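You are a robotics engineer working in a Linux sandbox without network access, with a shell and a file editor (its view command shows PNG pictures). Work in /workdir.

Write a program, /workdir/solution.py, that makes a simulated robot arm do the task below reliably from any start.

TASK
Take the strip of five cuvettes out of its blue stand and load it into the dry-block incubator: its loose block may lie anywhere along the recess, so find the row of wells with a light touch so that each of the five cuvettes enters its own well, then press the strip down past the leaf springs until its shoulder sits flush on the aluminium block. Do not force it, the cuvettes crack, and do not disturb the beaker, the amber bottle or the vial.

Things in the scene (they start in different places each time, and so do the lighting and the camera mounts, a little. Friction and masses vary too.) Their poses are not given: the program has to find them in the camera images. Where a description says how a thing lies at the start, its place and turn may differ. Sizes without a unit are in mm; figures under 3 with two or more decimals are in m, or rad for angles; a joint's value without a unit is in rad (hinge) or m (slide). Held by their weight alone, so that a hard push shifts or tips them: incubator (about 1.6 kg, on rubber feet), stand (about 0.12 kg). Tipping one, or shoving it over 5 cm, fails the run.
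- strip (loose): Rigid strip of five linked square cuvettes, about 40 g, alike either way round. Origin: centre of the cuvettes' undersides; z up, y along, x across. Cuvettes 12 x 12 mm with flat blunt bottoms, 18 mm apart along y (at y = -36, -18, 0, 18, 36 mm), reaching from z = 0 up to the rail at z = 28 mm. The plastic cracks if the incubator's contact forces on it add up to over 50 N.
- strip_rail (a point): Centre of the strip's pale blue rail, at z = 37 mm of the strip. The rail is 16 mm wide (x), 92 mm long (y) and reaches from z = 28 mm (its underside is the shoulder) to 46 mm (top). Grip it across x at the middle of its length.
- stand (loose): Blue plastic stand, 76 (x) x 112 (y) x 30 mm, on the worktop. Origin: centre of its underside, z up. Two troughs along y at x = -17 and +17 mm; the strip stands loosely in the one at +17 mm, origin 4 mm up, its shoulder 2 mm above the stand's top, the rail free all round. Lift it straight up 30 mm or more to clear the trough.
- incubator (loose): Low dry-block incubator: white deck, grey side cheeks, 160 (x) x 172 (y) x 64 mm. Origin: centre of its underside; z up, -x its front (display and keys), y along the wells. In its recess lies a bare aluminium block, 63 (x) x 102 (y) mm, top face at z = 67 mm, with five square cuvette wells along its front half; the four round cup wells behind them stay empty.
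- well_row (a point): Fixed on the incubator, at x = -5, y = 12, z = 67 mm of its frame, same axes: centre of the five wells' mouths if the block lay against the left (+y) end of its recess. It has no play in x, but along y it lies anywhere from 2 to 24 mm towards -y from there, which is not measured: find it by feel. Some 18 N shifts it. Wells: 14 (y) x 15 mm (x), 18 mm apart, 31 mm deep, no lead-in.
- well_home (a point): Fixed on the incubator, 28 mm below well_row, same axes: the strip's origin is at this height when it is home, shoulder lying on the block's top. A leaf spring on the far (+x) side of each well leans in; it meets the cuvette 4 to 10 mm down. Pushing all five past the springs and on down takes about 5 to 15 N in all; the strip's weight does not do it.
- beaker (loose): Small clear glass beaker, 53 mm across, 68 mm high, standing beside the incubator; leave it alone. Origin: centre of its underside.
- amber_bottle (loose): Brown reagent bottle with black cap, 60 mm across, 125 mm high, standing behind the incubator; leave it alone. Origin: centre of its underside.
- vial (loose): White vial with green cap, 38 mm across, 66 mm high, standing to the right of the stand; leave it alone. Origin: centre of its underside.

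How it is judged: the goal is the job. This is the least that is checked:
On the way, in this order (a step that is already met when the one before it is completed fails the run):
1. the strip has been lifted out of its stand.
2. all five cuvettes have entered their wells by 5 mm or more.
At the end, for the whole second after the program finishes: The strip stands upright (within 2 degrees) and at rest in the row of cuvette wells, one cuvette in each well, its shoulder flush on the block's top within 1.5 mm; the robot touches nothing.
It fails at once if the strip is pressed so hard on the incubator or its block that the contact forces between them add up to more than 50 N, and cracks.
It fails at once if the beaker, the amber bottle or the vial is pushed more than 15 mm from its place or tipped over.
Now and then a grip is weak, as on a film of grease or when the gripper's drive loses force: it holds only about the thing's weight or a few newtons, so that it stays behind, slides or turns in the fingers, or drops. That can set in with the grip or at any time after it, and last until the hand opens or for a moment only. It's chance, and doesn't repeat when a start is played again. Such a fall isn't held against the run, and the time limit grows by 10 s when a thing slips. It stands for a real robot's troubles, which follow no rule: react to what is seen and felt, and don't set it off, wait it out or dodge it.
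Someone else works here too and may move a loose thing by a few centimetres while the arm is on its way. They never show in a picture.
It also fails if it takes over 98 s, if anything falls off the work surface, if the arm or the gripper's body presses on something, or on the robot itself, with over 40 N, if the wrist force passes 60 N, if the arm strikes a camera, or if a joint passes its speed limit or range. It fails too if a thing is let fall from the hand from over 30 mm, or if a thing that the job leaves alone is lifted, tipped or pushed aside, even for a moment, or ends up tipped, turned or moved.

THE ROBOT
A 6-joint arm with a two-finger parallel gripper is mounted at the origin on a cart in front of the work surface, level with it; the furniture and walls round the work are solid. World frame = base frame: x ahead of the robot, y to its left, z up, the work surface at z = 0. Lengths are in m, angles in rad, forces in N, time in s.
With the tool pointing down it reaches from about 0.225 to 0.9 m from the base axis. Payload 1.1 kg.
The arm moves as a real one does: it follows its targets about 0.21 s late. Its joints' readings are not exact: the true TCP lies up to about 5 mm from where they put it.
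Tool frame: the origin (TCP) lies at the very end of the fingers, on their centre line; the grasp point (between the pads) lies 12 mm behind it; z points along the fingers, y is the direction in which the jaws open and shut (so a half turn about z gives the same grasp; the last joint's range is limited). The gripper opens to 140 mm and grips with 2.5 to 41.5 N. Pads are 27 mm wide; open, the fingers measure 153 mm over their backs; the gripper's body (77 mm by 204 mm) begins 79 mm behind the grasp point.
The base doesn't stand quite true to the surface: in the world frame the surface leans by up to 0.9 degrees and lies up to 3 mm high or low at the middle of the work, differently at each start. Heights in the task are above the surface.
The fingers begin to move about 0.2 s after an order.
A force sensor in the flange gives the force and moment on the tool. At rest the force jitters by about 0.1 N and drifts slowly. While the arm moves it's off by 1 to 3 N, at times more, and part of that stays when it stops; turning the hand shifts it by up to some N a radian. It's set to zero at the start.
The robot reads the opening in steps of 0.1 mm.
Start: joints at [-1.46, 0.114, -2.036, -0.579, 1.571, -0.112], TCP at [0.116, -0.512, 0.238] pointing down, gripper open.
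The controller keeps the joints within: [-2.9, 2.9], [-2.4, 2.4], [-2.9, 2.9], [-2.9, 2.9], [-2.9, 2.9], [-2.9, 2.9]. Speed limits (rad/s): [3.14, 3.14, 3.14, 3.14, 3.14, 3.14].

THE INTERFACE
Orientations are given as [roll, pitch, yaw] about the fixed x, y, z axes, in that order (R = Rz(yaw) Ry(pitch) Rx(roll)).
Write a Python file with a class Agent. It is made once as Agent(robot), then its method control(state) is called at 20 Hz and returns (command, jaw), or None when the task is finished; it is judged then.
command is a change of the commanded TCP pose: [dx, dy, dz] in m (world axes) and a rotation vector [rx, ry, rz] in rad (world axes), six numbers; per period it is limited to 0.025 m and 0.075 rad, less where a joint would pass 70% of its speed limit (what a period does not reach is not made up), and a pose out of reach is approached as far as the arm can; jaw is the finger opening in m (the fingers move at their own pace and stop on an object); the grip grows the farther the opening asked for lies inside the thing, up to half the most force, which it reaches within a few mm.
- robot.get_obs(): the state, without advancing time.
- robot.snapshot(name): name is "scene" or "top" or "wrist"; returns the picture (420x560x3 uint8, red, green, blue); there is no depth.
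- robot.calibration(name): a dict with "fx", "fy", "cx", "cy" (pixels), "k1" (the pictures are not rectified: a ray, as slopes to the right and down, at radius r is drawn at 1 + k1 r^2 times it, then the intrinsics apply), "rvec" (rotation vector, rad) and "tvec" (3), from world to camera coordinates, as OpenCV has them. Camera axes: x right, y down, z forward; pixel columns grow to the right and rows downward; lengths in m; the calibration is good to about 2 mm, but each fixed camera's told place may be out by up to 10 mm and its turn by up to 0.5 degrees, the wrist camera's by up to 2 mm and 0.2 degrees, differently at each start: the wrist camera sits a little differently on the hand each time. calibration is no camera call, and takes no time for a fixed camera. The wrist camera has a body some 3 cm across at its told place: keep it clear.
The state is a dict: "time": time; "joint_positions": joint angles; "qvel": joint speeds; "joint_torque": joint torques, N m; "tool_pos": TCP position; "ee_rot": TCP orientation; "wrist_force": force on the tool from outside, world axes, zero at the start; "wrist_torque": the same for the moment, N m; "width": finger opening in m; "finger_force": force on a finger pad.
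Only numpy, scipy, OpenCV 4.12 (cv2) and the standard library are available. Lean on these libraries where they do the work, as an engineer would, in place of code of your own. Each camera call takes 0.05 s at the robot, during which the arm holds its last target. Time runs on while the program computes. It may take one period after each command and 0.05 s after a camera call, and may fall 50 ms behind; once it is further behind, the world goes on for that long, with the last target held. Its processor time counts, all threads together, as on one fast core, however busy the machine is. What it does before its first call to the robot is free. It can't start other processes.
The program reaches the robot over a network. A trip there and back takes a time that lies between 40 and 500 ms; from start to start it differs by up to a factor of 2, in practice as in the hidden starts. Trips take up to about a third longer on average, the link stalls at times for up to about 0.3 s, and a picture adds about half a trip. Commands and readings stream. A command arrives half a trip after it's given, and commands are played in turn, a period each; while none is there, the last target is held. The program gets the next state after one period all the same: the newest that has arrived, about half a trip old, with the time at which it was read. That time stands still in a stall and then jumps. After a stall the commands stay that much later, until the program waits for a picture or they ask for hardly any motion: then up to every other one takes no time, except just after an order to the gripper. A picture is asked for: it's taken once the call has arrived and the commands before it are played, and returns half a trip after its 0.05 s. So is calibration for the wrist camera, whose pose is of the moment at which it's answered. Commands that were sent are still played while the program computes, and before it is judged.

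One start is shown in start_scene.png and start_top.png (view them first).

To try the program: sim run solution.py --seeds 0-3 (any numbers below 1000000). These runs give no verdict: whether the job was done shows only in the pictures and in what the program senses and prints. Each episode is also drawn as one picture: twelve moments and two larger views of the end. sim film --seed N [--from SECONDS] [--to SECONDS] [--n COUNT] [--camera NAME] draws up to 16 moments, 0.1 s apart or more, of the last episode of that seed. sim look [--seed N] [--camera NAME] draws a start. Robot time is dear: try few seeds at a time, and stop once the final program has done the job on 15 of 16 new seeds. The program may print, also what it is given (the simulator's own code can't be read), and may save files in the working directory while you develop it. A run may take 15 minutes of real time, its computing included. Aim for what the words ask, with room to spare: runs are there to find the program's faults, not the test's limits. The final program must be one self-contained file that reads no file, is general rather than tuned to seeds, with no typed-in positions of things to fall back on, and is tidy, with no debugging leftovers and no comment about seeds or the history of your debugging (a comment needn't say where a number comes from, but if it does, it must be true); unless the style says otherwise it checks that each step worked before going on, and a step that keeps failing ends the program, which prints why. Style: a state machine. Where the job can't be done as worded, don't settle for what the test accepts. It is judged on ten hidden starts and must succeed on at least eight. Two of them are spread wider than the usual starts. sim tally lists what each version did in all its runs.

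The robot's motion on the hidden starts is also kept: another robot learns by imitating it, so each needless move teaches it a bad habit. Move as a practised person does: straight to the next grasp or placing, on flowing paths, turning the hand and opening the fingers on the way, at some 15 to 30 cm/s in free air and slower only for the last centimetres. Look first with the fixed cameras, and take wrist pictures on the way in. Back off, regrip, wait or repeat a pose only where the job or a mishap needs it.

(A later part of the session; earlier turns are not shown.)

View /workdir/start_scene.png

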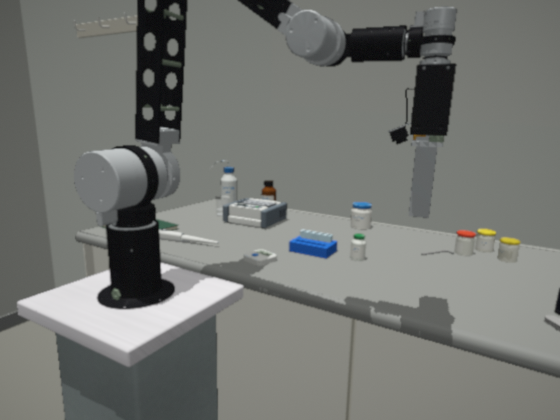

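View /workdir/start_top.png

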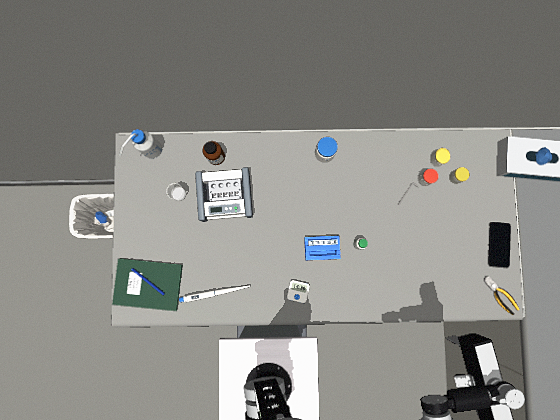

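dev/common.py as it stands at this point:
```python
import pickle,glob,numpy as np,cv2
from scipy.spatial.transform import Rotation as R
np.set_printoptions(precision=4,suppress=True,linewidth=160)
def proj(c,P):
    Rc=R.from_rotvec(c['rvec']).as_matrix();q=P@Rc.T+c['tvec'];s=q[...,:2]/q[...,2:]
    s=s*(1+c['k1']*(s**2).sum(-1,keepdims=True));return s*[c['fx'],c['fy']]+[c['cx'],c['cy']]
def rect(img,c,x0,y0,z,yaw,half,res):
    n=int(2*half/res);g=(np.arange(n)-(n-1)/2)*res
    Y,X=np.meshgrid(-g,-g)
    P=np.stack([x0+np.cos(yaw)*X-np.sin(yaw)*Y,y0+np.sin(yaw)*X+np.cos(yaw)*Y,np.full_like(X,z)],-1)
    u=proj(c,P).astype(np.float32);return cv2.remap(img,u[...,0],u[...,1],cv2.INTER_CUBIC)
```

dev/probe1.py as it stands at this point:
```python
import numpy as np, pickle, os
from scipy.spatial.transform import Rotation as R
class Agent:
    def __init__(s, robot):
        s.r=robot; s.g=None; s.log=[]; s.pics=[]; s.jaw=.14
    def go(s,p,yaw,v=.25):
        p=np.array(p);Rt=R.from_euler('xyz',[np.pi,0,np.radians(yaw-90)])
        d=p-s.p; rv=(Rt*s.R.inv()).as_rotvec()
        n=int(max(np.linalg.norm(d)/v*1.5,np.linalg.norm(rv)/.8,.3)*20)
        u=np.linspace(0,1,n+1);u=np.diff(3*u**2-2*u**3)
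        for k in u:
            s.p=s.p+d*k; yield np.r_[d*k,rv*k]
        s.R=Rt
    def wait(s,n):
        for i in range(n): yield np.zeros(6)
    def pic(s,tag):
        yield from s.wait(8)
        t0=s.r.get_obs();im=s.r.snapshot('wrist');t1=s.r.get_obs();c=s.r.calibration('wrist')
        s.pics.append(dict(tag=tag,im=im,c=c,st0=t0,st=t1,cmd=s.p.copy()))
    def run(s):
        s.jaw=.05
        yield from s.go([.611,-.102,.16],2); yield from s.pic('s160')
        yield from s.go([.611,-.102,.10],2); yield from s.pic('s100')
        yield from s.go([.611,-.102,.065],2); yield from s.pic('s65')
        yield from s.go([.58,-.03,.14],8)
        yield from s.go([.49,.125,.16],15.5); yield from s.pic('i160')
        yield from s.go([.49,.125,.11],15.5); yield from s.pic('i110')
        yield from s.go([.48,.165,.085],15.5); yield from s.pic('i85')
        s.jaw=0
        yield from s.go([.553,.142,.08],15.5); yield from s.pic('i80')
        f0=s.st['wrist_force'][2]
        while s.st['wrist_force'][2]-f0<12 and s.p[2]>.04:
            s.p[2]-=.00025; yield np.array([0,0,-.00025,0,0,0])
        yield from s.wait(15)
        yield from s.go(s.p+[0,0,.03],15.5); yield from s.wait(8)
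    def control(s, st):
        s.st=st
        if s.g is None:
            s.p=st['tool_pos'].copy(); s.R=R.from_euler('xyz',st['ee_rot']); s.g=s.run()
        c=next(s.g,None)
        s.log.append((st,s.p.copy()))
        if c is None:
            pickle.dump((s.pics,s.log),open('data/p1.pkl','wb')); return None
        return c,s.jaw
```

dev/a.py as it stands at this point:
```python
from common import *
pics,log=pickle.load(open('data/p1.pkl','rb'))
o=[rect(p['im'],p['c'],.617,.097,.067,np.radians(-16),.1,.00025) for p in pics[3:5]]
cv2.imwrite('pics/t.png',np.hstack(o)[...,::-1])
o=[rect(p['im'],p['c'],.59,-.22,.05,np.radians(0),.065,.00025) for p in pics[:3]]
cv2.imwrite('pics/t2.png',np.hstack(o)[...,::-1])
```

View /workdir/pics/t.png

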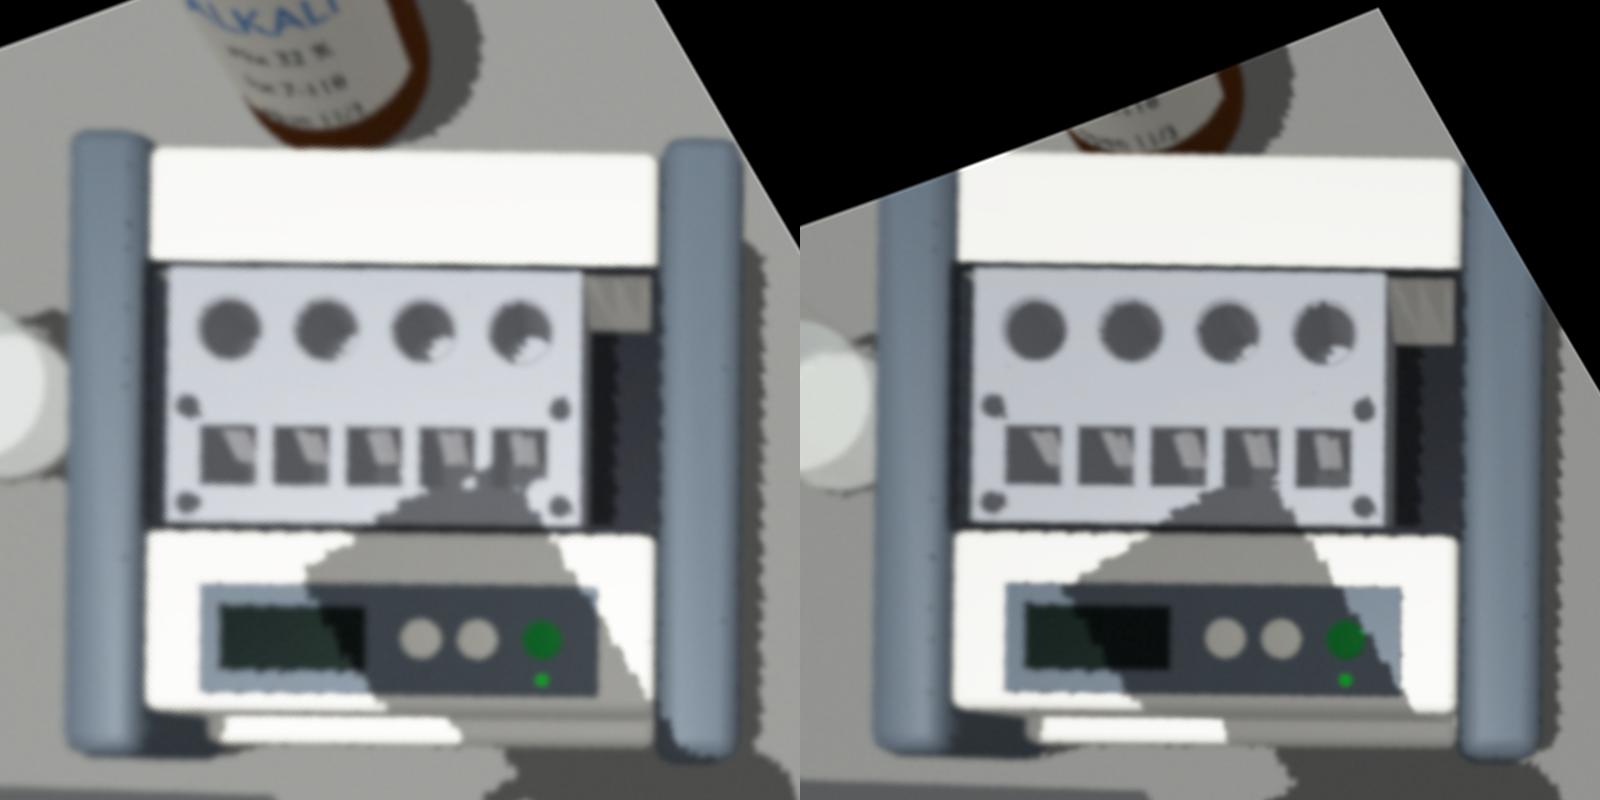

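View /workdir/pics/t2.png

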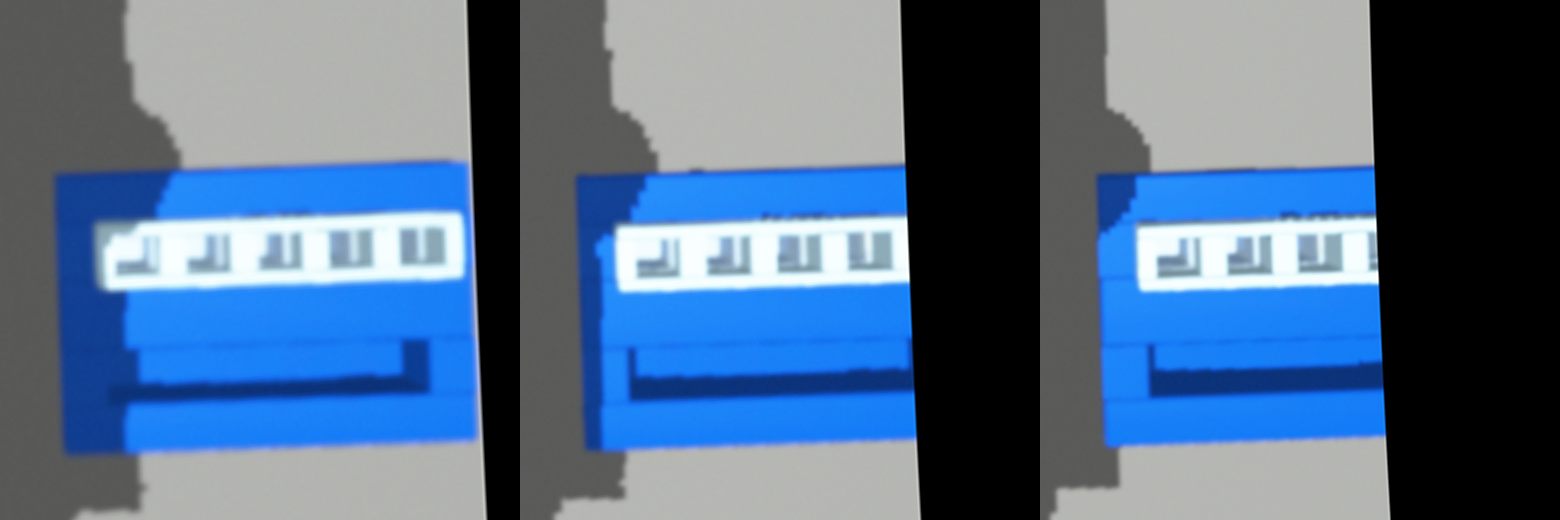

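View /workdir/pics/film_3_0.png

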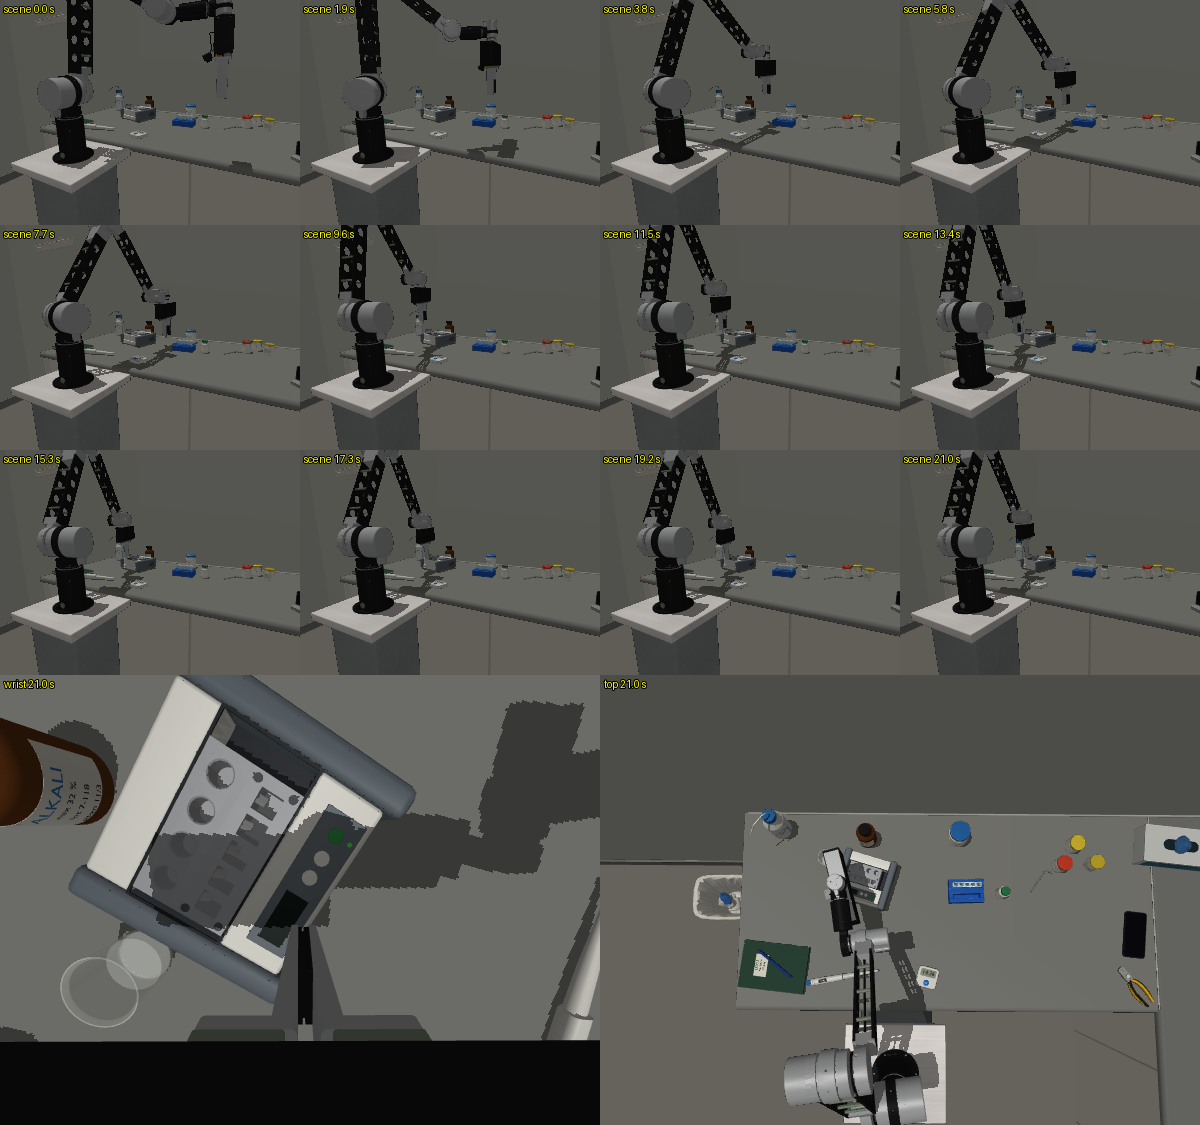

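```bash
cd /workdir; python3 - <<'E'
s=open('dev/probe1.py').read()
a=s.index("    def run(s):");b=s.index("    def control")
s=s[:a]+'''    def run(s):
        s.jaw=.045
        yield from s.go([.592,-.225,.12],1.8); yield from s.pic('s120')
        yield from s.go([.592,-.225,.08],1.8); yield from s.pic('s80')
        yield from s.go([.592,-.225,.039],1.8,.08); yield from s.wait(6)
        s.jaw=.004; yield from s.wait(12); yield from s.pic('grip')
        yield from s.go([.592,-.225,.135],1.8,.15)
        yield from s.go([.604,.107,.135],-16.7); yield from s.pic('h135')
        yield from s.go([.604,.107,.115],-16.7); yield from s.pic('h115')
        yield from s.go([.604,.107,.106],-16.7); yield from s.wait(6)
        f0=s.st['wrist_force'][2]
        while s.st['wrist_force'][2]-f0<(2 if s.p[2]>.099 else 18) and s.p[2]>.068:
            d=.0001 if s.p[2]>.098 or s.p[2]<.077 else .0003
            s.p[2]-=d; yield np.array([0,0,-d,0,0,0])
        yield from s.pic('down')
'''+s[b:]
open('dev/probe2.py','w').write(s.replace('p1.pkl','p2.pkl'))
E
sim run dev/probe2.py --seeds 0
cat > dev/a.py <<'E'
from common import *
pics,log=pickle.load(open('data/p2.pkl','rb'))
o=[cv2.resize(p['im'][60:360,130:430],None,fx=2,fy=2,interpolation=cv2.INTER_CUBIC) for p in pics][:6]
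cv2.imwrite('pics/t.png',np.vstack([np.hstack(o[:3]),np.hstack(o[3:])])[...,::-1])
for st,p in log[85:150:3]+log[240::3]: print(round(st['time'],3),p*1000,(st['tool_pos'])*1000,st['wrist_force'].round(1),st['wrist_torque'].round(2),round(st['width'],4),round(st['finger_force'],1))
E
python3 dev/a.py
```

View /workdir/pics/t.png

```text
seed 0: ran (17.81 s)
  peaks (forces smoothed over 0.04 s; joint_speed as a share of its limit): {'wrist_N': 6.17, 'joint_speed': 0.21}
seed 0 drawn, picture: /workdir/pics/film_4_0.png
1 run
4.783 [ 592. -225.   80.] [ 593.5699 -226.4587  115.8748] [ 1.  -0.8  0.7] [-0.01 -0.04  0.01] 0.0449 0.0
4.933 [ 592. -225.   80.] [ 592.3984 -225.8839   95.6285] [ 2.   0.5 -0.3] [-0.01 -0.06  0.  ] 0.0449 0.0
5.708 [ 592.     -225.       78.0077] [ 592.1425 -225.7688   80.8903] [ 1.4 -0.7  0.1] [-0.04 -0.04 -0.02] 0.0449 0.0
5.85 [ 592.     -225.       69.3704] [ 592.117  -225.7434   80.7999] [ 1.3 -0.6  0. ] [-0.   -0.04 -0.  ] 0.0449 0.0
6.017 [ 592.    -225.      57.453] [ 592.1433 -225.7649   80.6942] [ 1.3 -0.3  0.1] [-0.01 -0.03  0.01] 0.0449 0.0
6.158 [ 592.     -225.       46.1917] [ 592.3545 -225.8654   78.5723] [ 1.2 -0.1  0.3] [ 0.   -0.06 -0.01] 0.0449 0.0
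6.317 [ 592.     -225.       39.5224] [ 592.225  -225.802    70.7612] [ 0.9 -0.4  0.7] [ 0.01 -0.03  0.  ] 0.0449 0.0
6.458 [ 592. -225.   39.] [ 592.0701 -225.727    60.5617] [ 1.2 -0.4 -0. ] [-0.   -0.03  0.02] 0.0449 0.0
6.608 [ 592. -225.   39.] [ 591.8867 -225.6385   49.6503] [ 1.2 -0.3 -0.2] [-0.   -0.04 -0.  ] 0.0449 0.0
6.767 [ 592. -225.   39.] [ 591.7799 -225.591    42.2807] [ 1.1 -0.4 -0.5] [-0.   -0.02 -0.  ] 0.0449 0.0
6.908 [ 592. -225.   39.] [ 592.0798 -225.7354   40.5899] [0.9 0.2 0.1] [ 0.   -0.04  0.02] 0.0449 0.0
7.067 [ 592. -225.   39.] [ 592.2522 -225.8053   40.2928] [ 1.  -0.1  0. ] [-0.01 -0.03  0.  ] 0.0449 0.0
7.217 [ 592. -225.   39.] [ 592.2005 -225.7823   40.045 ] [1.  0.1 0. ] [-0.01 -0.02 -0.  ] 0.039 0.0
7.367 [ 592. -225.   39.] [ 592.1428 -225.7566   39.8829] [1.1 0.1 0.1] [ 0.02 -0.02  0.01] 0.0158 20.7
7.5 [ 592. -225.   39.] [ 592.1537 -225.7564   39.8736] [ 1.3 -0.3  0.4] [ 0.01 -0.01  0.01] 0.0158 20.7
7.658 [ 592. -225.   39.] [ 592.1498 -225.7644   39.8763] [1.3 0.1 0.3] [ 0.01 -0.03  0.01] 0.0158 20.7
8.433 [ 592.     -225.       45.4243] [ 592.1901 -225.7809   39.8631] [0.8 0.2 1.9] [ 0.06  0.09 -0.01] 0.0158 20.7
8.592 [ 592.     -225.       61.6739] [ 592.1817 -225.7738   39.8478] [0.8 0.3 1.9] [0.07 0.07 0.01] 0.0158 20.7
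8.742 [ 592.    -225.      83.214] [ 592.0934 -225.742    39.887 ] [ 1.8 -0.3 -0. ] [-0.02 -0.08  0.  ] 0.0158 20.7
8.892 [ 592.   -225.    105.51] [ 590.7954 -225.077    44.8051] [ 1.5 -0.4 -1.4] [ 0.01 -0.13  0.01] 0.0158 20.7
9.033 [ 592.    -225.     124.027] [ 591.0124 -225.2098   59.2578] [ 1.3 -1.2 -0.1] [-0.02 -0.03 -0.01] 0.0158 20.7
9.192 [ 592.     -225.      134.2302] [ 592.0739 -225.7333   81.5402] [ 1.7 -1.6 -0.7] [-0.04 -0.06 -0.  ] 0.0158 20.7
15.058 [604.  107.  104.2] [604.1001 106.2685 105.9481] [ 3.8 -1.7 -0.2] [-0.07 -0.11 -0.01] 0.0158 20.7
15.217 [604.  107.  103.9] [604.2647 106.2909 105.843 ] [ 3.5 -2.1  0.9] [-0.11 -0.05 -0.01] 0.0158 20.7
15.367 [604.  107.  103.7] [604.4364 106.3036 105.7683] [ 3.2 -2.   1.8] [-0.13  0.02 -0.  ] 0.0158 20.7
15.517 [604.  107.  103.7] [604.633  106.3027 105.7205] [ 2.6 -2.5  3.6] [-0.17  0.1   0.  ] 0.0158 20.7
15.667 [604.  107.  103.7] [604.8156 106.3028 105.6535] [ 2.7 -2.4  5.2] [-0.18  0.17  0.01] 0.0158 20.8
```

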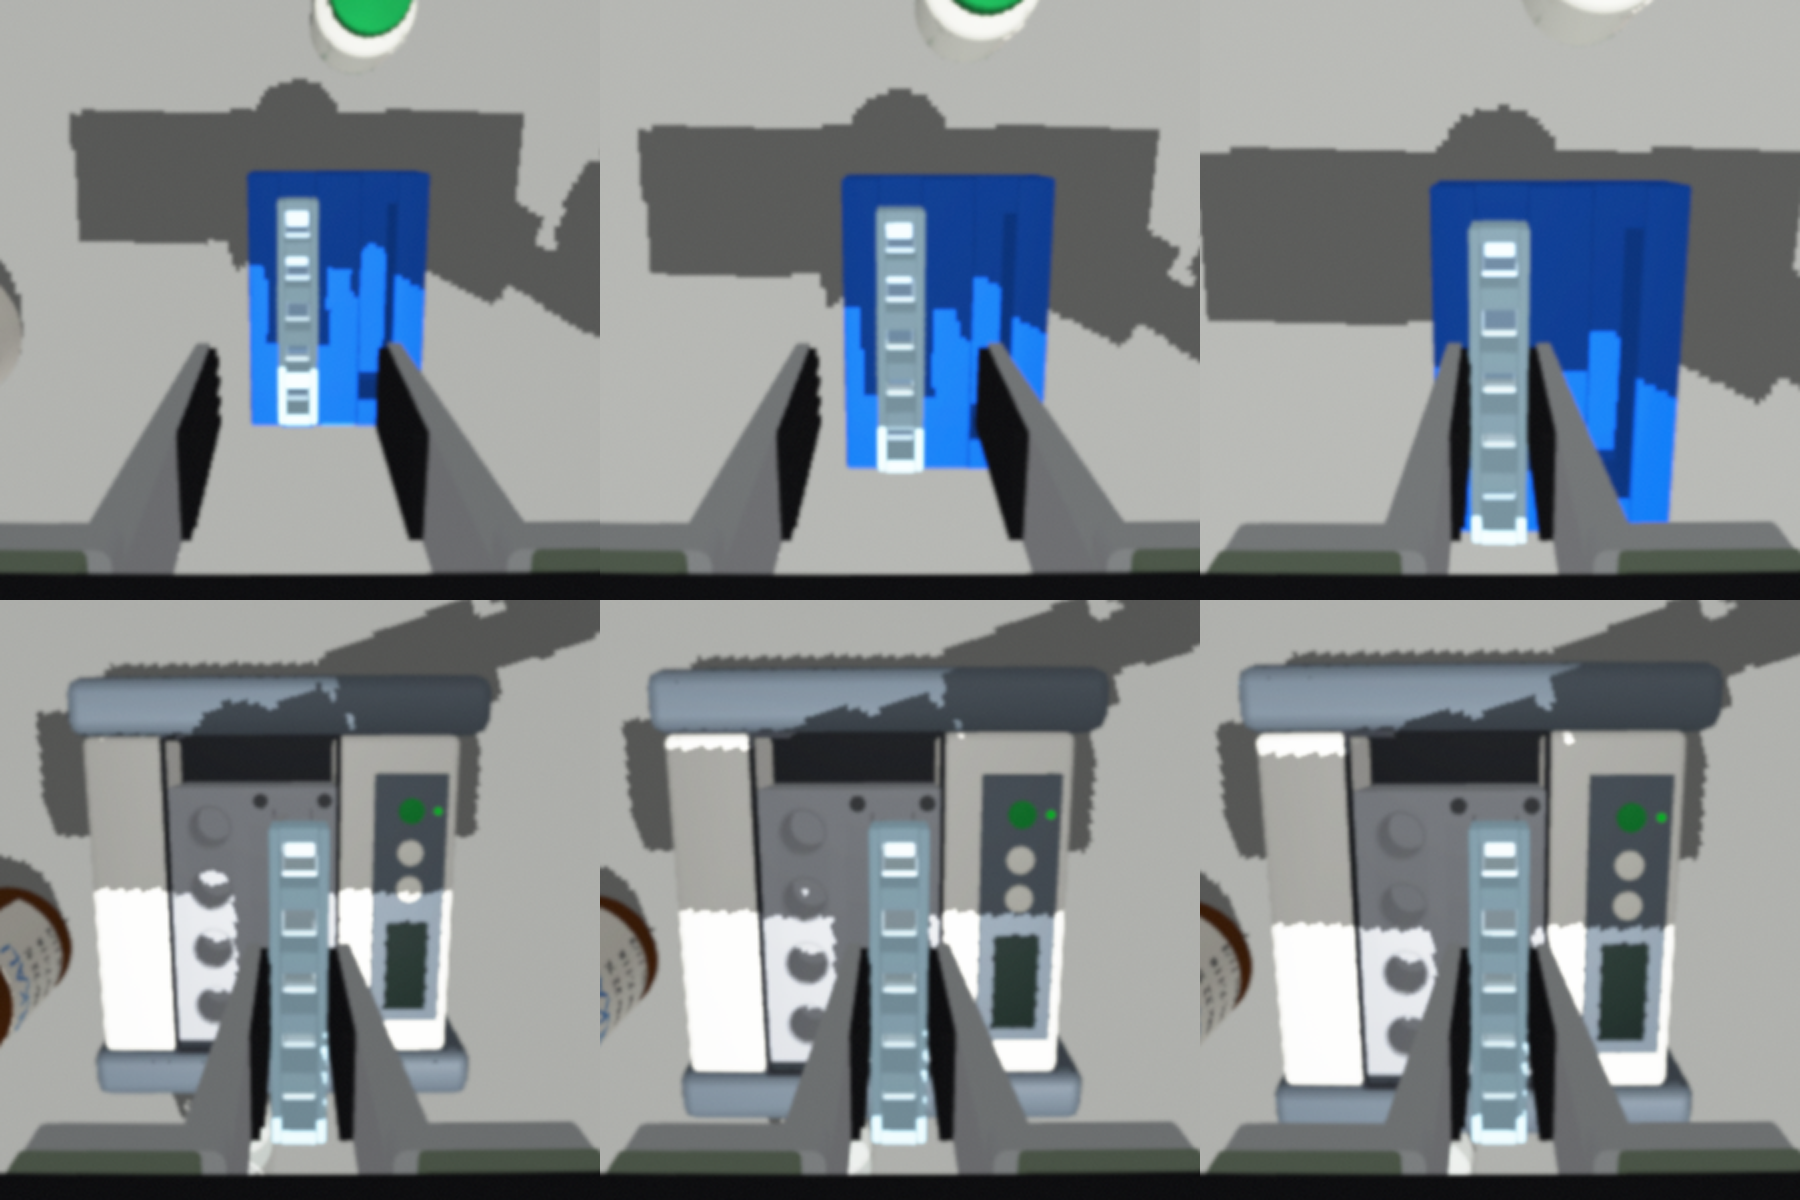

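```bash
cd /workdir; cat > dev/ba.py <<'E'
# bundle adjustment of the incubator's visible geometry (mm)
from common import *
from scipy.optimize import least_squares
import sys
pics=pickle.load(open('data/p1.pkl','rb'))[0][3:7]+pickle.load(open('data/p2.pkl','rb'))[0][3:6]
par=dict(zd=64,rear0=43.5,rear1=71.5,dy=63,fr0=-23.5,fr1=-66,bx0=-21.5,bx1=41.5,by=51,cupx=26,cupp=24,cupr=7.7,hx=12,hy=46,hr=2.8,
 px0=-63,px1=-36,py=49.5,zp=64.5,dx0=-57,dx1=-41,dy0=9,dy1=45,kx=-49.5,k1=-5,k2=-19,k3=-35,kr=5,wx=7.5,wy=7,zh=67)
def seg(a,b,n,z,step=2.5):
    a=np.array(a,float);b=np.array(b,float);k=NS.setdefault(len(OUT),max(2,int(np.linalg.norm(b-a)/step)))
    t=(np.arange(k)+.5)/k;t=.06+.88*t
    OUT.append(np.c_[a+np.outer(t,b-a),np.full(k,z),np.tile([*n,0],(k,1)),np.full(k,BL[0])])
def box(x0,x1,y0,y1,z,s):
    seg((x0,y0),(x0,y1),(s,0),z);seg((x1,y0),(x1,y1),(-s,0),z);seg((x0,y0),(x1,y0),(0,s),z);seg((x0,y1),(x1,y1),(0,-s),z)
def circ(x,y,r,z,s,k=14):
    a=np.arange(k)*2*np.pi/k;u=np.c_[np.cos(a),np.sin(a)]
    OUT.append(np.c_[[x,y]+r*u,np.full(k,z),-s*u,np.zeros(k),np.full(k,BL[0])])
NS={};BL=[0]
def model(p):
    global OUT;OUT=[];BL[0]=0
    box(p['rear0'],p['rear1'],-p['dy'],p['dy'],p['zd'],1)
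    box(p['fr1'],p['fr0'],-p['dy'],p['dy'],p['zd'],1)
    box(p['px0'],p['px1'],-p['py'],p['py'],p['zp'],-1)
    box(p['dx0'],p['dx1'],p['dy0'],p['dy1'],p['zp'],-1)
    for k in ['k1','k2']:circ(p['kx'],p[k],p['kr'],p['zp']+1,1)
    BL[0]=1
    box(p['bx0'],p['bx1'],-p['by'],p['by'],67,1)
    for i in range(4):circ(p['cupx'],(i-1.5)*p['cupp'],p['cupr'],67,-1)
    for a in(-1,1):
        for b in(-1,1):circ(-5+a*p['hx'],b*p['hy'],p['hr'],p['zh'],-1,10)
    for i in range(5):box(-5-p['wx'],-5+p['wx'],(i-2)*18-p['wy'],(i-2)*18+p['wy'],67,-1)
    return np.vstack(OUT)
keys=list(par)
def world(M,pose,off,eps=0):
    P=M[:,:3]+eps*M[:,3:6]+np.outer(M[:,6],[0,off,0])-[0,0,67]
    return P/1000@R.from_rotvec(pose[3:]).as_matrix().T+pose[:3]/1000
poses=np.tile([617,98,70,0,0,np.radians(-16.7)],(len(pics),1));off=7.
poses[:,:2]=[608.5+0,98.5]
poses[:,:2]=[610.5,98.5]
def meas(p,M,pose,off,r):
    u=proj(p['c'],world(M,pose,off));n=proj(p['c'],world(M,pose,off,.1))-u;n/=np.linalg.norm(n,axis=1)[:,None]
    t=np.arange(-r-1,r+1.01,.25);g=p['im'].astype(np.float32).mean(2)
    q=(u[:,None]+t[None,:,None]*n[:,None]).astype(np.float32)
    pr=cv2.remap(g,q[...,0],q[...,1],cv2.INTER_CUBIC);d=pr[:,4:]-pr[:,:-4];t=t[2:-2]
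    k=d[:,1:-1].argmax(1)+1;i=np.arange(len(k));a,b,c=d[i,k-1],d[i,k],d[i,k+1]
    s=t[k]+.25*np.clip((a-c)/(2*(a-2*b+c)-1e-6),-1,1)
    ok=(b>5)&(b>=a)&(b>=c)&(u[:,1]<318)&(u>4).all(1)&(u[:,0]<555)
    w=p['st']['width'];hw=w/2*1770+13+(u[:,1]-232)*.4
    ok&=~((u[:,1]>228)&(abs(u[:,0]-279)<hw+4))
    if w>.01 and w<.02: ok&=~((u[:,1]>166)&(abs(u[:,0]-279)<19))
    return u+s[:,None]*n,n,ok
for it,r in enumerate([5,4,3,2,1.5,1.5]):
    M=model(par);ms=[meas(p,M,q,off,r) for p,q in zip(pics,poses)]
    free=keys if it>1 else []
    p0=np.array([par[k] for k in free],float)
    def f(x):
        pp=dict(par);pp.update(zip(free,x[1+poses.size:]));M=model(pp);Q=x[1:1+poses.size].reshape(-1,6)
        o=[((proj(p['c'],world(M,q,x[0]))-m[0])*m[1]).sum(1)[m[2]] for p,q,m in zip(pics,Q,ms)]
        D=Q-Q.mean(0)
        return np.concatenate(o+[(x[1+poses.size:]-p0)*.05,(D*[.5,.5,.5,150,150,150]).ravel()])
    s=least_squares(f,np.r_[off,poses.ravel(),p0],loss='cauchy',f_scale=.3,x_scale='jac',max_nfev=25)
    off=s.x[0];poses=s.x[1:1+poses.size].reshape(-1,6);par.update(zip(free,s.x[1+poses.size:]))
    print(it,np.median(abs(s.fun)),[m[2].sum() for m in ms])
print(off,{k:round(float(v),2) for k,v in par.items()});print(np.c_[poses[:,:3],np.degrees(poses[:,3:])])
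o=[]
for p,q,m in list(zip(pics,poses,ms))[1::4]:
    u=proj(p['c'],world(model(par),q,off));x0,y0=np.maximum(u.mean(0).astype(int)-140,0)
    im=cv2.resize(p['im'][y0:y0+280,x0:x0+280],None,fx=3,fy=3,interpolation=cv2.INTER_CUBIC)
    for a,k in zip(u,m[2]):cv2.circle(im,tuple(np.round((a-[x0,y0])*3+1).astype(int)),1,(255,0,0) if k else (255,255,0),-1)
    o.append(im)
cv2.imwrite('pics/t.png',np.hstack(o)[...,::-1])
E
python3 dev/ba.py
```

View /workdir/pics/t.png

```text
0 0.41045298499285776 [np.int64(713), np.int64(424), np.int64(292), np.int64(629), np.int64(460), np.int64(447), np.int64(466)]
1 0.4229128822634355 [np.int64(747), np.int64(741), np.int64(608), np.int64(639), np.int64(491), np.int64(501), np.int64(494)]
2 0.17457230790535622 [np.int64(749), np.int64(745), np.int64(607), np.int64(638), np.int64(484), np.int64(497), np.int64(498)]
3 0.1762085982562833 [np.int64(748), np.int64(742), np.int64(614), np.int64(632), np.int64(473), np.int64(478), np.int64(468)]
4 0.17428448671824065 [np.int64(749), np.int64(744), np.int64(613), np.int64(633), np.int64(458), np.int64(476), np.int64(469)]
5 0.1755249163119207 [np.int64(749), np.int64(742), np.int64(612), np.int64(632), np.int64(459), np.int64(476), np.int64(469)]
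6.371681974823953 {'zd': 64.58, 'rear0': 44.16, 'rear1': 72.5, 'dy': 63.2, 'fr0': -23.4, 'fr1': -67.6, 'bx0': -21.79, 'bx1': 41.47, 'by': 51.29, 'cupx': 26.02, 'cupp': 23.91, 'cupr': 7.56, 'hx': 12.01, 'hy': 45.98, 'hr': 2.67, 'px0': -63.95, 'px1': -36.37, 'py': 49.45, 'zp': 65.82, 'dx0': -58.19, 'dx1': -42.23, 'dy0': 8.48, 'dy1': 44.51, 'kx': -50.16, 'k1': -5.57, 'k2': -19.51, 'k3': -35.0, 'kr': 4.97, 'wx': 7.34, 'wy': 6.83, 'zh': 67.22}
[[607.3285  99.1099  69.3857   0.6805   0.23   -16.4216]
 [607.3958  98.2694  67.872    0.5413   0.3147 -16.5137]
 [607.4838  98.5864  68.8692   0.3483  -0.1574 -16.7244]
 [609.0928  97.2771  68.9593   0.6602   0.2719 -16.5452]
 [608.5193  98.285   69.0814   0.5976  -0.323  -16.5489]
 [608.329   97.6661  68.5627   0.6459  -0.2456 -16.5328]
 [608.455   97.6466  68.9852   0.6605  -0.217  -16.5477]]
```

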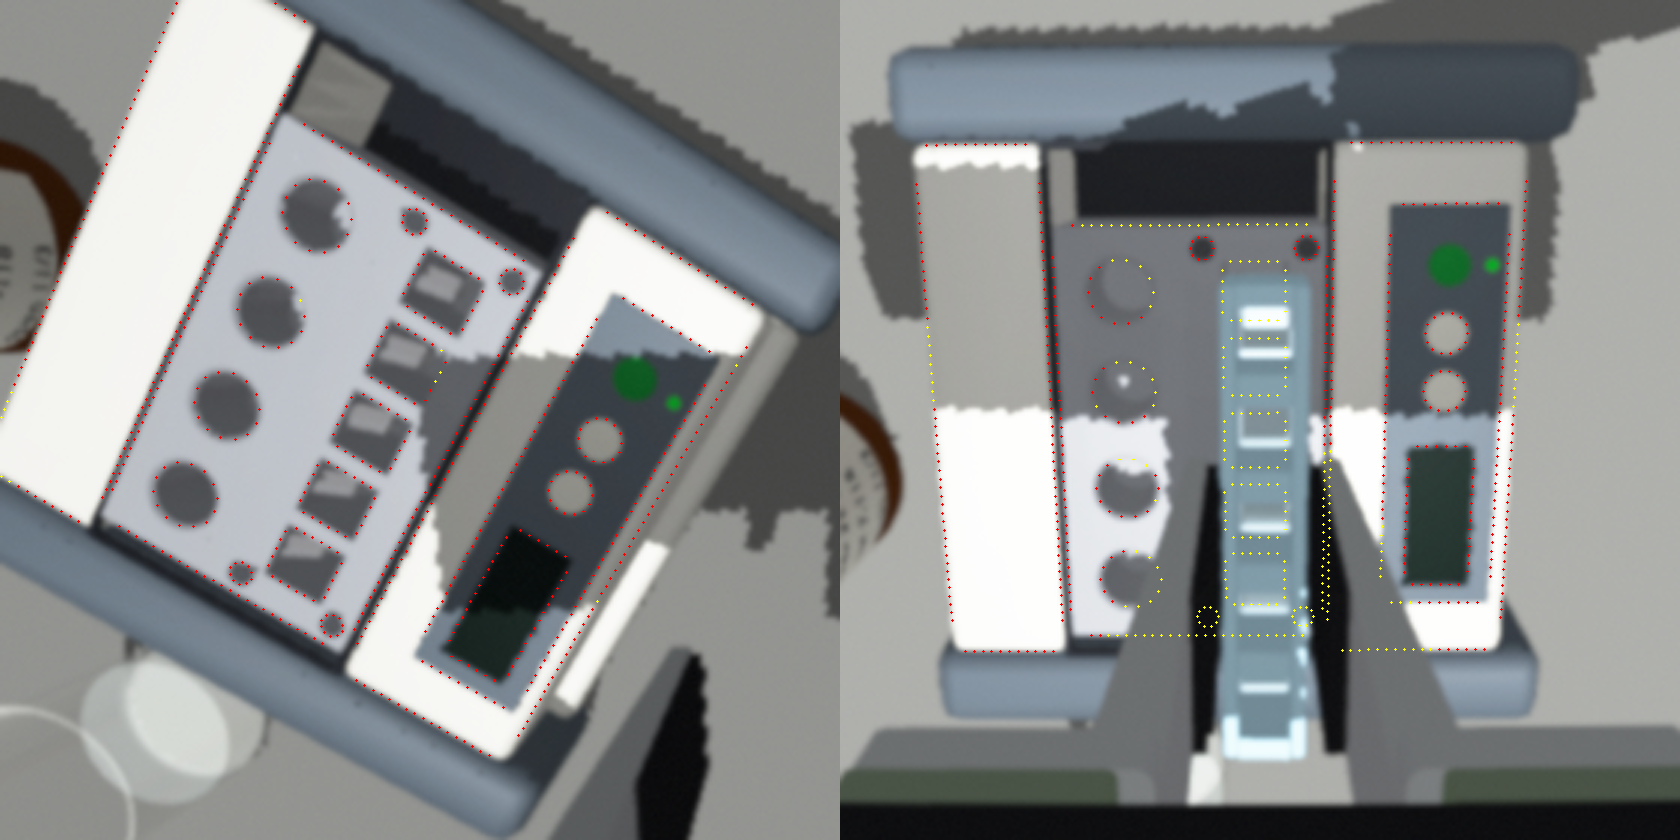

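```bash
cd /workdir; cat > dev/part1.py <<'E'
"""Load a strip of five cuvettes from its stand into the dry-block incubator.

The top camera finds the stand and the incubator roughly.  One wrist picture above each
refines this by fitting edge models; above the incubator the same picture also shows how the
strip sits in the fingers.  The wells are then found with a light touch and the strip is
pressed home under a force limit.  Poses are 4x4 matrices; units are m, rad, N and s.
"""
import itertools

import cv2
import numpy as np
from scipy.interpolate import BPoly
from scipy.optimize import least_squares
from scipy.spatial.transform import Rotation, Slerp

cv2.setNumThreads(1)

MM = 1e-3
DEG = np.pi / 180
DT = 0.05
UP = np.array([0.0, 0.0, 1.0])

# Strip, in its own frame.
RAIL_WIDTH = 16 * MM
RAIL_LENGTH = 92 * MM
SHOULDER = 28 * MM
RAIL_TOP = 46 * MM
STRIP_IN_STAND = np.array([17, 0, 4]) * MM
STAND_TOP = 30 * MM

# Incubator.  Its frame is used with the origin raised to the level of the block's top.
BLOCK_TOP = 67 * MM
WELL_X = -5 * MM
BLOCK_TRAVEL = (-12 * MM, 10 * MM)


# ------------------------------------------------------------------ geometry

def pose(position=(0, 0, 0), rotvec=(0, 0, 0)):
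    matrix = np.eye(4)
    matrix[:3, :3] = Rotation.from_rotvec(rotvec).as_matrix()
    matrix[:3, 3] = position
    return matrix


def transform(matrix, points):
    return points @ matrix[:3, :3].T + matrix[:3, 3]


def yaw_of(matrix):
    return np.arctan2(matrix[1, 0], matrix[0, 0])


def rotvec_of(matrix):
    return Rotation.from_matrix(matrix[:3, :3]).as_rotvec()


def raised(matrix, height):
    return pose(UP * height) @ matrix


inv = np.linalg.inv


# --------------------------------------------------------------- edge models
# An edge model is an array of rows (x, y, z, nx, ny, nz): a point on an edge and the unit
# normal towards its brighter side.  The helpers take millimetres.

def line(start, end, normal, step=2.5):
    start, end = np.array(start, float), np.array(end, float)
    count = max(6, int(np.linalg.norm(end - start) / step))
    points = np.linspace(start, end, count + 4)[2:-2]
    return np.c_[points * MM, np.tile(normal, (count, 1))]


def rectangle(x0, x1, y0, y1, z, bright):
    """Outline of a level rectangle; bright is 1 if it is brighter inside, else -1."""
    return np.vstack([line((x0, y0, z), (x0, y1, z), (bright, 0, 0)),
                      line((x1, y0, z), (x1, y1, z), (-bright, 0, 0)),
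                      line((x0, y0, z), (x1, y0, z), (0, bright, 0)),
                      line((x0, y1, z), (x1, y1, z), (0, -bright, 0))])


def circle(x, y, z, radius, bright, count=16):
    angles = np.linspace(0, 2 * np.pi, count, endpoint=False)
    radial = np.c_[np.cos(angles), np.sin(angles), np.zeros(count)]
    return np.c_[((x, y, z) + radius * radial) * MM, -bright * radial]


def silhouette(low, high, eye, step=2.5):
    """Outline of a bright box seen from `eye` (m, box frame): edges with one face in view."""
    corners = np.array([low, high], float)
    edges = []
    for a, b in itertools.combinations(range(3), 2):
        along = 3 - a - b
        for i, j in itertools.product((0, 1), repeat=2):
            sees_a = (eye[a] / MM - corners[i, a]) * (2 * i - 1) > 0
            sees_b = (eye[b] / MM - corners[j, b]) * (2 * j - 1) > 0
            if sees_a != sees_b:
                ends = corners.copy()
                ends[:, a], ends[:, b] = corners[i, a], corners[j, b]
                normal = np.zeros(3)
                normal[a], normal[b] = 1 - 2 * i, 1 - 2 * j
                if np.ptp(ends[:, along]) > 0 and along != 2:
                    edges.append(line(*ends, normal / np.sqrt(2), step))
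    return np.vstack(edges)


# The incubator's markings, measured in wrist pictures.
DECK = np.vstack([
    line((44.2, -63, -2.4), (44.2, 63, -2.4), (1, 0, 0)),
    line((-23.4, -63, -2.4), (-23.4, 63, -2.4), (-1, 0, 0)),
    *[line((x0, side * 63.2, -2.4), (x1, side * 63.2, -2.4), (0, -side, 0))
      for x0, x1 in ((44, 72), (-67, -23)) for side in (-1, 1)],
    rectangle(-63.9, -36.4, -49.5, 49.5, -1.2, -1),
    rectangle(-58.2, -42.2, 8.5, 44.5, -1.2, -1),
    circle(-50.2, -5.5, -0.2, 5, 1),
    circle(-50.2, -19.5, -0.2, 5, 1)])
DECK_OUTLINE = np.vstack([
    line((72.5, -63, -2.4), (72.5, 63, -2.4), (-1, 0, 0)),
    line((-23.4, -63, -2.4), (-23.4, 63, -2.4), (-1, 0, 0)),
    DECK])
BLOCK = np.vstack([
    line((41.5, -51, 0), (41.5, 51, 0), (-1, 0, 0)),
    line((-21.8, -51, 0), (-21.8, 51, 0), (1, 0, 0)),
    *[circle(26, y, 0, 7.6, -1) for y in (-36, -12, 12, 36)],
    *[circle(x, y, 0, 2.7, -1) for x in (-17, 7) for y in (-46, 46)]])
STAND = np.vstack([rectangle(-38, 38, -56, 56, 30, 1), rectangle(9, 25, -46, 46, 50, -1)])


# -------------------------------------------------------------------- vision

class View:
    """A picture together with the camera's intrinsics and its pose in the world."""

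    def __init__(self, image, calibration, camera):
        self.rgb = image.astype(np.float32)
        self.grey = cv2.cvtColor(self.rgb, cv2.COLOR_RGB2GRAY)
        self.focal = np.array([calibration["fx"], calibration["fy"]])
        self.centre = np.array([calibration["cx"], calibration["cy"]])
        self.k1 = calibration["k1"]
        self.eye = camera[:3, 3]
        self.to_camera = inv(camera)
        self.clear = np.zeros(image.shape[:2], np.uint8)
        self.clear[3:-3, 3:-3] = 1

    def project(self, points):
        local = transform(self.to_camera, points)
        slope = local[..., :2] / local[..., 2:]
        return slope * (1 + self.k1 * (slope ** 2).sum(-1, keepdims=True)) * self.focal + self.centre

    def hide(self, frame, low, high):
        """Mark a box (mm, in `frame`) as blocking the view."""
        corners = np.array(list(itertools.product(*zip(low, high)))) * MM
        pixels = self.project(transform(frame, corners)).round().astype(np.int32)
        cv2.fillConvexPoly(self.clear, cv2.convexHull(pixels), 0)

    @staticmethod
    def sample(image, pixels, mode=cv2.INTER_LINEAR):
        return cv2.remap(image, pixels.astype(np.float32), None, mode)

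    def brightness(self):
        """Log brightness, whose steps are the same in light and in shadow."""
        return np.log(self.grey + 10)

    def blueness(self):
        red, _, blue = cv2.split(self.rgb)
        return 2 * (blue - red) / (blue + red + 20)

    def edge_pixels(self, edges, frame):
        """Where a model's edges fall: pixels, unit normals, and which are in clear view."""
        pixels = self.project(transform(frame, edges[:, :3]))
        normals = self.project(transform(frame, edges[:, :3] + 0.1 * MM * edges[:, 3:])) - pixels
        normals /= np.linalg.norm(normals, axis=1, keepdims=True)
        return pixels, normals, self.sample(self.clear, pixels[None], cv2.INTER_NEAREST)[0] > 0

    def search(self, image, edges, around, reach, cell, yaws):
        """Best level placement of an edge model near the pose `around`: (pose, score 0..1)."""
        margin = int(np.linalg.norm(edges[:, :2], axis=1).max() / cell) + 1
        half = np.ceil(np.array(reach) / cell).astype(int) + margin
        xs, ys = (np.arange(-n, n + 1) * cell for n in half)
        level = np.median(edges[:, 2])
        grid = np.stack(np.broadcast_arrays(xs[:, None], ys[None, :], level), -1)
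        pixels = self.project(transform(around, grid))
        plane = cv2.GaussianBlur(self.sample(image, pixels), (0, 0), 0.8)
        slope = np.dstack(np.gradient(plane))
        slope /= np.linalg.norm(slope, axis=2, keepdims=True) + 0.04
        slope *= cv2.erode(self.sample(self.clear, pixels, cv2.INTER_NEAREST), None)[..., None]
        best = (-np.inf, None)
        for yaw in yaws:
            turn = pose(rotvec=UP * yaw)
            cells = np.round(transform(turn, edges[:, :3])[:, :2] / cell).astype(int) + margin
            template = np.zeros((2 * margin + 1, 2 * margin + 1, 2), np.float32)
            np.add.at(template, tuple(cells.T), transform(turn, edges[:, 3:])[:, :2])
            _, score, _, (j, i) = cv2.minMaxLoc(cv2.matchTemplate(slope, template, cv2.TM_CCORR))
            if score > best[0]:
                best = (score, around @ pose((xs[i + margin], ys[j + margin], 0)) @ turn)
        return best[1], best[0] / len(edges)

    def profiles(self, pixels, normals, offsets, signed):
        """Edge strength along each normal: the brightness step, or any step in colour."""
        spots = pixels[:, None] + offsets[None, :, None] * normals[:, None]
        image = self.grey if signed else self.rgb
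        step = (self.sample(image, spots + 0.6 * normals[:, None], cv2.INTER_CUBIC)
                - self.sample(image, spots - 0.6 * normals[:, None], cv2.INTER_CUBIC))
        return step if signed else np.sqrt((step ** 2).mean(2))

    def support(self, edges, frame, signed):
        """How well the picture bears out each edge point in clear view, from 0 to 1."""
        pixels, normals, seen = self.edge_pixels(edges, frame)
        step = np.maximum(self.profiles(pixels, normals, np.zeros(1), signed)[:, 0], 0)
        return seen * step / (step + 10)

    def fit(self, model, sigma, radii, signed):
        """Fit model(x) -> (edges, frame) under the prior x ~ N(0, sigma).

        Each round looks for the edges within one of `radii` (pixels) of the model.
        Returns x and the share of the visible edge points that lie on an edge.
        """
        x = np.zeros(len(sigma))
        for radius in radii:
            pixels, normals, seen = self.edge_pixels(*model(x * sigma))
            offsets = np.arange(-radius, radius + 0.1, 0.25)
            strength = self.profiles(pixels, normals, offsets, signed)
            peak = (strength * (1 - 0.5 * (offsets / radius) ** 2)).argmax(1)
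            rows = np.arange(len(peak))
            for _ in range(3):
                peak = np.clip(peak, 1, len(offsets) - 2)
                before, top, after = (strength[rows, peak + k] for k in (-1, 0, 1))
                peak += (after > top).astype(int) - (before > top)
            used = seen & (top > 4) & (top >= before) & (top >= after)
            if used.sum() < 20:
                return x * sigma, 0.0
            shift = offsets[np.clip(peak, 0, len(offsets) - 1)]
            shift += 0.125 * (after - before) / np.maximum(2 * top - before - after, 1e-3)
            found, normals = (pixels + shift[:, None] * normals)[used], normals[used]
            scale = 0.2 * radius

            def misses(x):
                edges, frame = model(x * sigma)
                return ((self.project(transform(frame, edges[used, :3])) - found) * normals).sum(1)

            def residuals(x):
                miss = misses(x) / scale
                return np.r_[0.5 * miss / (1 + miss ** 2) ** 0.4, x]

            x = least_squares(residuals, x, max_nfev=6).x
        return x * sigma, (np.abs(misses(x)) < 0.7).sum() / seen.sum()


def find_stand(view, around, reach, cell, yaws):
    """Rough pose of the strip in its stand, or None."""
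    stand, score = view.search(view.blueness(), STAND, around, reach, cell, yaws)
    return stand @ pose(STRIP_IN_STAND) if score > 0.4 else None


def find_incubator(view, around, reach, cell, yaws):
    """Rough pose of the incubator, or None."""
    incubator, score = view.search(view.brightness(), DECK_OUTLINE, around, reach, cell, yaws)
    return incubator if score > 0.2 else None


def fit_incubator(view, rough):
    """Poses of the incubator and of the row of wells, or None."""
    sigma = np.r_[np.array([3, 3, 4]) * MM, np.array([0.6, 0.3, 2]) * DEG, 2 * MM]

    def with_block(slide):
        return np.vstack([DECK, BLOCK + (0, slide, 0, 0, 0, 0)])

    x, _ = view.fit(lambda x: (DECK, rough @ pose(x[:3], x[3:])), sigma[:6], (5, 3), True)
    deck = rough @ pose(x[:3], x[3:])
    slide = max(np.arange(BLOCK_TRAVEL[0] - MM, BLOCK_TRAVEL[1] + MM, 0.5 * MM),
                key=lambda y: view.support(BLOCK, deck @ pose((0, y, 0)), True).sum())
    start = pose(deck[:3, 3], UP * yaw_of(deck))
    x, share = view.fit(lambda x: (with_block(slide + x[6]), start @ pose(x[:3], x[3:6])),
                        sigma, (3, 1.5), True)
    if share < 0.5:
        return None
    incubator = start @ pose(x[:3], x[3:6])
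    return incubator, incubator @ pose((WELL_X, slide + x[6], 0))


def rail_outline(view, strip):
    eye = transform(inv(strip), view.eye)
    edges = silhouette((-8, -46, 28), (8, 46, 46), eye)
    ends = edges[edges[:, 4] != 0]
    return np.vstack([edges, ends, ends])


def fit_rail(view, rough, sigma, radii):
    """Refine the strip's pose on its rail's outline: (pose, share of the outline found)."""
    edges, pivot = rail_outline(view, rough), pose(UP * RAIL_TOP)

    def place(x):
        return rough @ pivot @ pose(x[:3], x[3:]) @ inv(pivot)

    sigma = np.r_[np.array(sigma[:3]) * MM, np.array(sigma[3:]) * DEG]
    x, share = view.fit(lambda x: (edges, place(x)), sigma, radii, False)
    return place(x), share
E
cat > dev/t1.py <<'E'
from common import *
import time
exec(open('dev/part1.py').read())
def campose(c): return inv(pose(c['tvec'],c['rvec']))
def show(T): return np.r_[T[:3,3]*1000,np.degrees(Rotation.from_matrix(T[:3,:3]).as_euler('xyz'))].round(2)
def tool(st):
    T=np.eye(4);T[:3,:3]=Rotation.from_euler('xyz',st['ee_rot']).as_matrix();T[:3,3]=st['tool_pos'];return T
def wv(p,strip=False):
    v=View(p['im'],p['c'],campose(p['c']));T=tool(p['st']);w=p['st']['width']*500
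    v.hide(T,(-40,-100,-92),(19,100,-91))
    if strip!='held':
        for s in(-1,1): v.hide(T,(-15,s*(w-1),-91),(15,s*(w+10),1))
    if strip=='hide': v.hide(T,(-48,-10,-14),(48,10,34))
    return v
for f in sorted(glob.glob('data/p0*')):
    d=pickle.load(open(f,'rb'));v=View(d['top'],d['ctop'],campose(d['ctop']));t=time.process_time()
    a=v.search(v.blueness(),STAND,pose((.55,0,0)),(.3,.5),.003,np.arange(-60,61,4)*DEG)
    b=v.search(v.brightness(),DECK_OUTLINE,pose((.55,0,.067)),(.3,.5),.003,np.arange(-60,61,3)*DEG)
    print(show(a[0]),a[1],show(b[0]),b[1],time.process_time()-t)
p1=pickle.load(open('data/p1.pkl','rb'))[0];p2=pickle.load(open('data/p2.pkl','rb'))[0]
for p in p1[3:7]+p2[3:6]:
    v=wv(p,'hide' if p['tag'][0] in 'hd' else False);t=time.process_time()
    b=v.search(v.brightness(),DECK_OUTLINE,pose((.59,.12,.067),(0,0,-.2)),(.06,.06),.002,np.arange(-20,21,2)*DEG);t1=time.process_time()
    r=fit_incubator(v,b[0]);print(p['tag'],round(b[1],2),r and show(r[1]),t1-t,time.process_time()-t1)
for p in p1[:1]+p2[:2]:
    v=wv(p);t=time.process_time()
    b=v.search(v.blueness(),STAND,pose((.59,-.2,0)),(.06,.06),.0015,np.arange(-20,21,2)*DEG);t1=time.process_time()
    r=fit_rail(v,b[0]@pose(STRIP_IN_STAND),(3,3,4,.01,.01,2),(6,3,1.5));print(p['tag'],round(b[1],2),show(b[0]@pose(STRIP_IN_STAND)),show(r[0]),r[1],t1-t,time.process_time()-t1)
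S=inv(tool(p2[2]['st']))@r[0];print(show(S))
for p in p2[2:]:
    v=wv(p,'held');T=tool(p['st'])
    for sg in [(2,.5,.5,.15,.05,.3),(2,5,8,8,.05,.3)]:
        r=fit_rail(v,T@S,sg,(5,3,1.5));print(p['tag'],show(inv(S)@inv(T)@r[0]),r[1])
E
python3 dev/t1.py
```

```text
[ 595. -105.    0.    0.    0.    0.] 0.8656458361395474 [496. 126.  67.   0.   0.  15.] 0.7647193837388654 0.5166985940000002
[ 583. -225.    0.    0.    0.    0.] 0.8675302965887661 [616.  99.  67.   0.   0. -18.] 0.729100450177059 0.5102159829999997
i160 0.79 [604.35 106.61  69.41   0.56   0.26 -16.46] 0.04024373800000003 0.028706085000000048
i110 0.78 [604.41 105.8   67.97   0.35   0.16 -16.6 ] 0.04040639800000001 0.027562303000000288
i85 0.63 [604.64 106.05  68.63   0.41  -0.09 -16.66] 0.03986928700000014 0.025507378999999997
i80 0.71 [606.13 104.83  68.98   0.4    0.18 -16.58] 0.039574306000000004 0.026861882000000392
h135 0.53 [605.57 106.01  68.76   0.56  -0.04 -16.54] 0.03940925599999989 0.024770658
h115 0.59 [605.36 105.36  68.44   0.73   0.02 -16.54] 0.03971164699999985 0.025243357999999994
down 0.59 [605.52 105.33  68.81   0.46   0.22 -16.55] 0.03974963700000034 0.02562902900000008
s160 0.74 [ 590.5 -222.5    4.     0.     0.     0. ] [ 591.6  -225.65    2.49   -0.      0.      1.91] 1.0 0.045793188999999845 0.012465613999999903
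s120 0.77 [ 591.99 -224.91    4.      0.      0.      2.  ] [ 591.38 -224.96    4.44   -0.      0.      1.89] 0.9907407407407407 0.04643228999999982 0.012751814000000028
s80 0.77 [ 590.49 -224.91    4.      0.      0.      2.  ] [ 590.94 -225.49    4.98   -0.     -0.      1.85] 0.9814814814814815 0.04622365900000025 0.012607794999999644
[  -0.41    1.23   34.88 -179.87   -0.    -90.05]
grip [ 0.91 -0.15 -0.23  0.01  0.    0.06] 0.9605263157894737
grip [ 0.94  0.34 -0.97  0.67 -0.    0.  ] 0.9473684210526315
h135 [ 0.73  0.22 -0.14  0.03 -0.   -0.08] 0.7763157894736842
h135 [ 0.86  4.29  1.4   8.06  0.01 -0.15] 0.9210526315789473
h115 [ 0.78 -0.14 -0.32  0.03 -0.   -0.03] 0.881578947368421
h115 [ 0.88  3.48  1.12  7.05  0.01 -0.14] 0.9078947368421053
down [ 0.9  -0.1  -0.33  0.03  0.    0.  ] 0.8552631578947368
down [ 0.94  3.45  1.05  6.87  0.01 -0.14] 0.868421052631579
```

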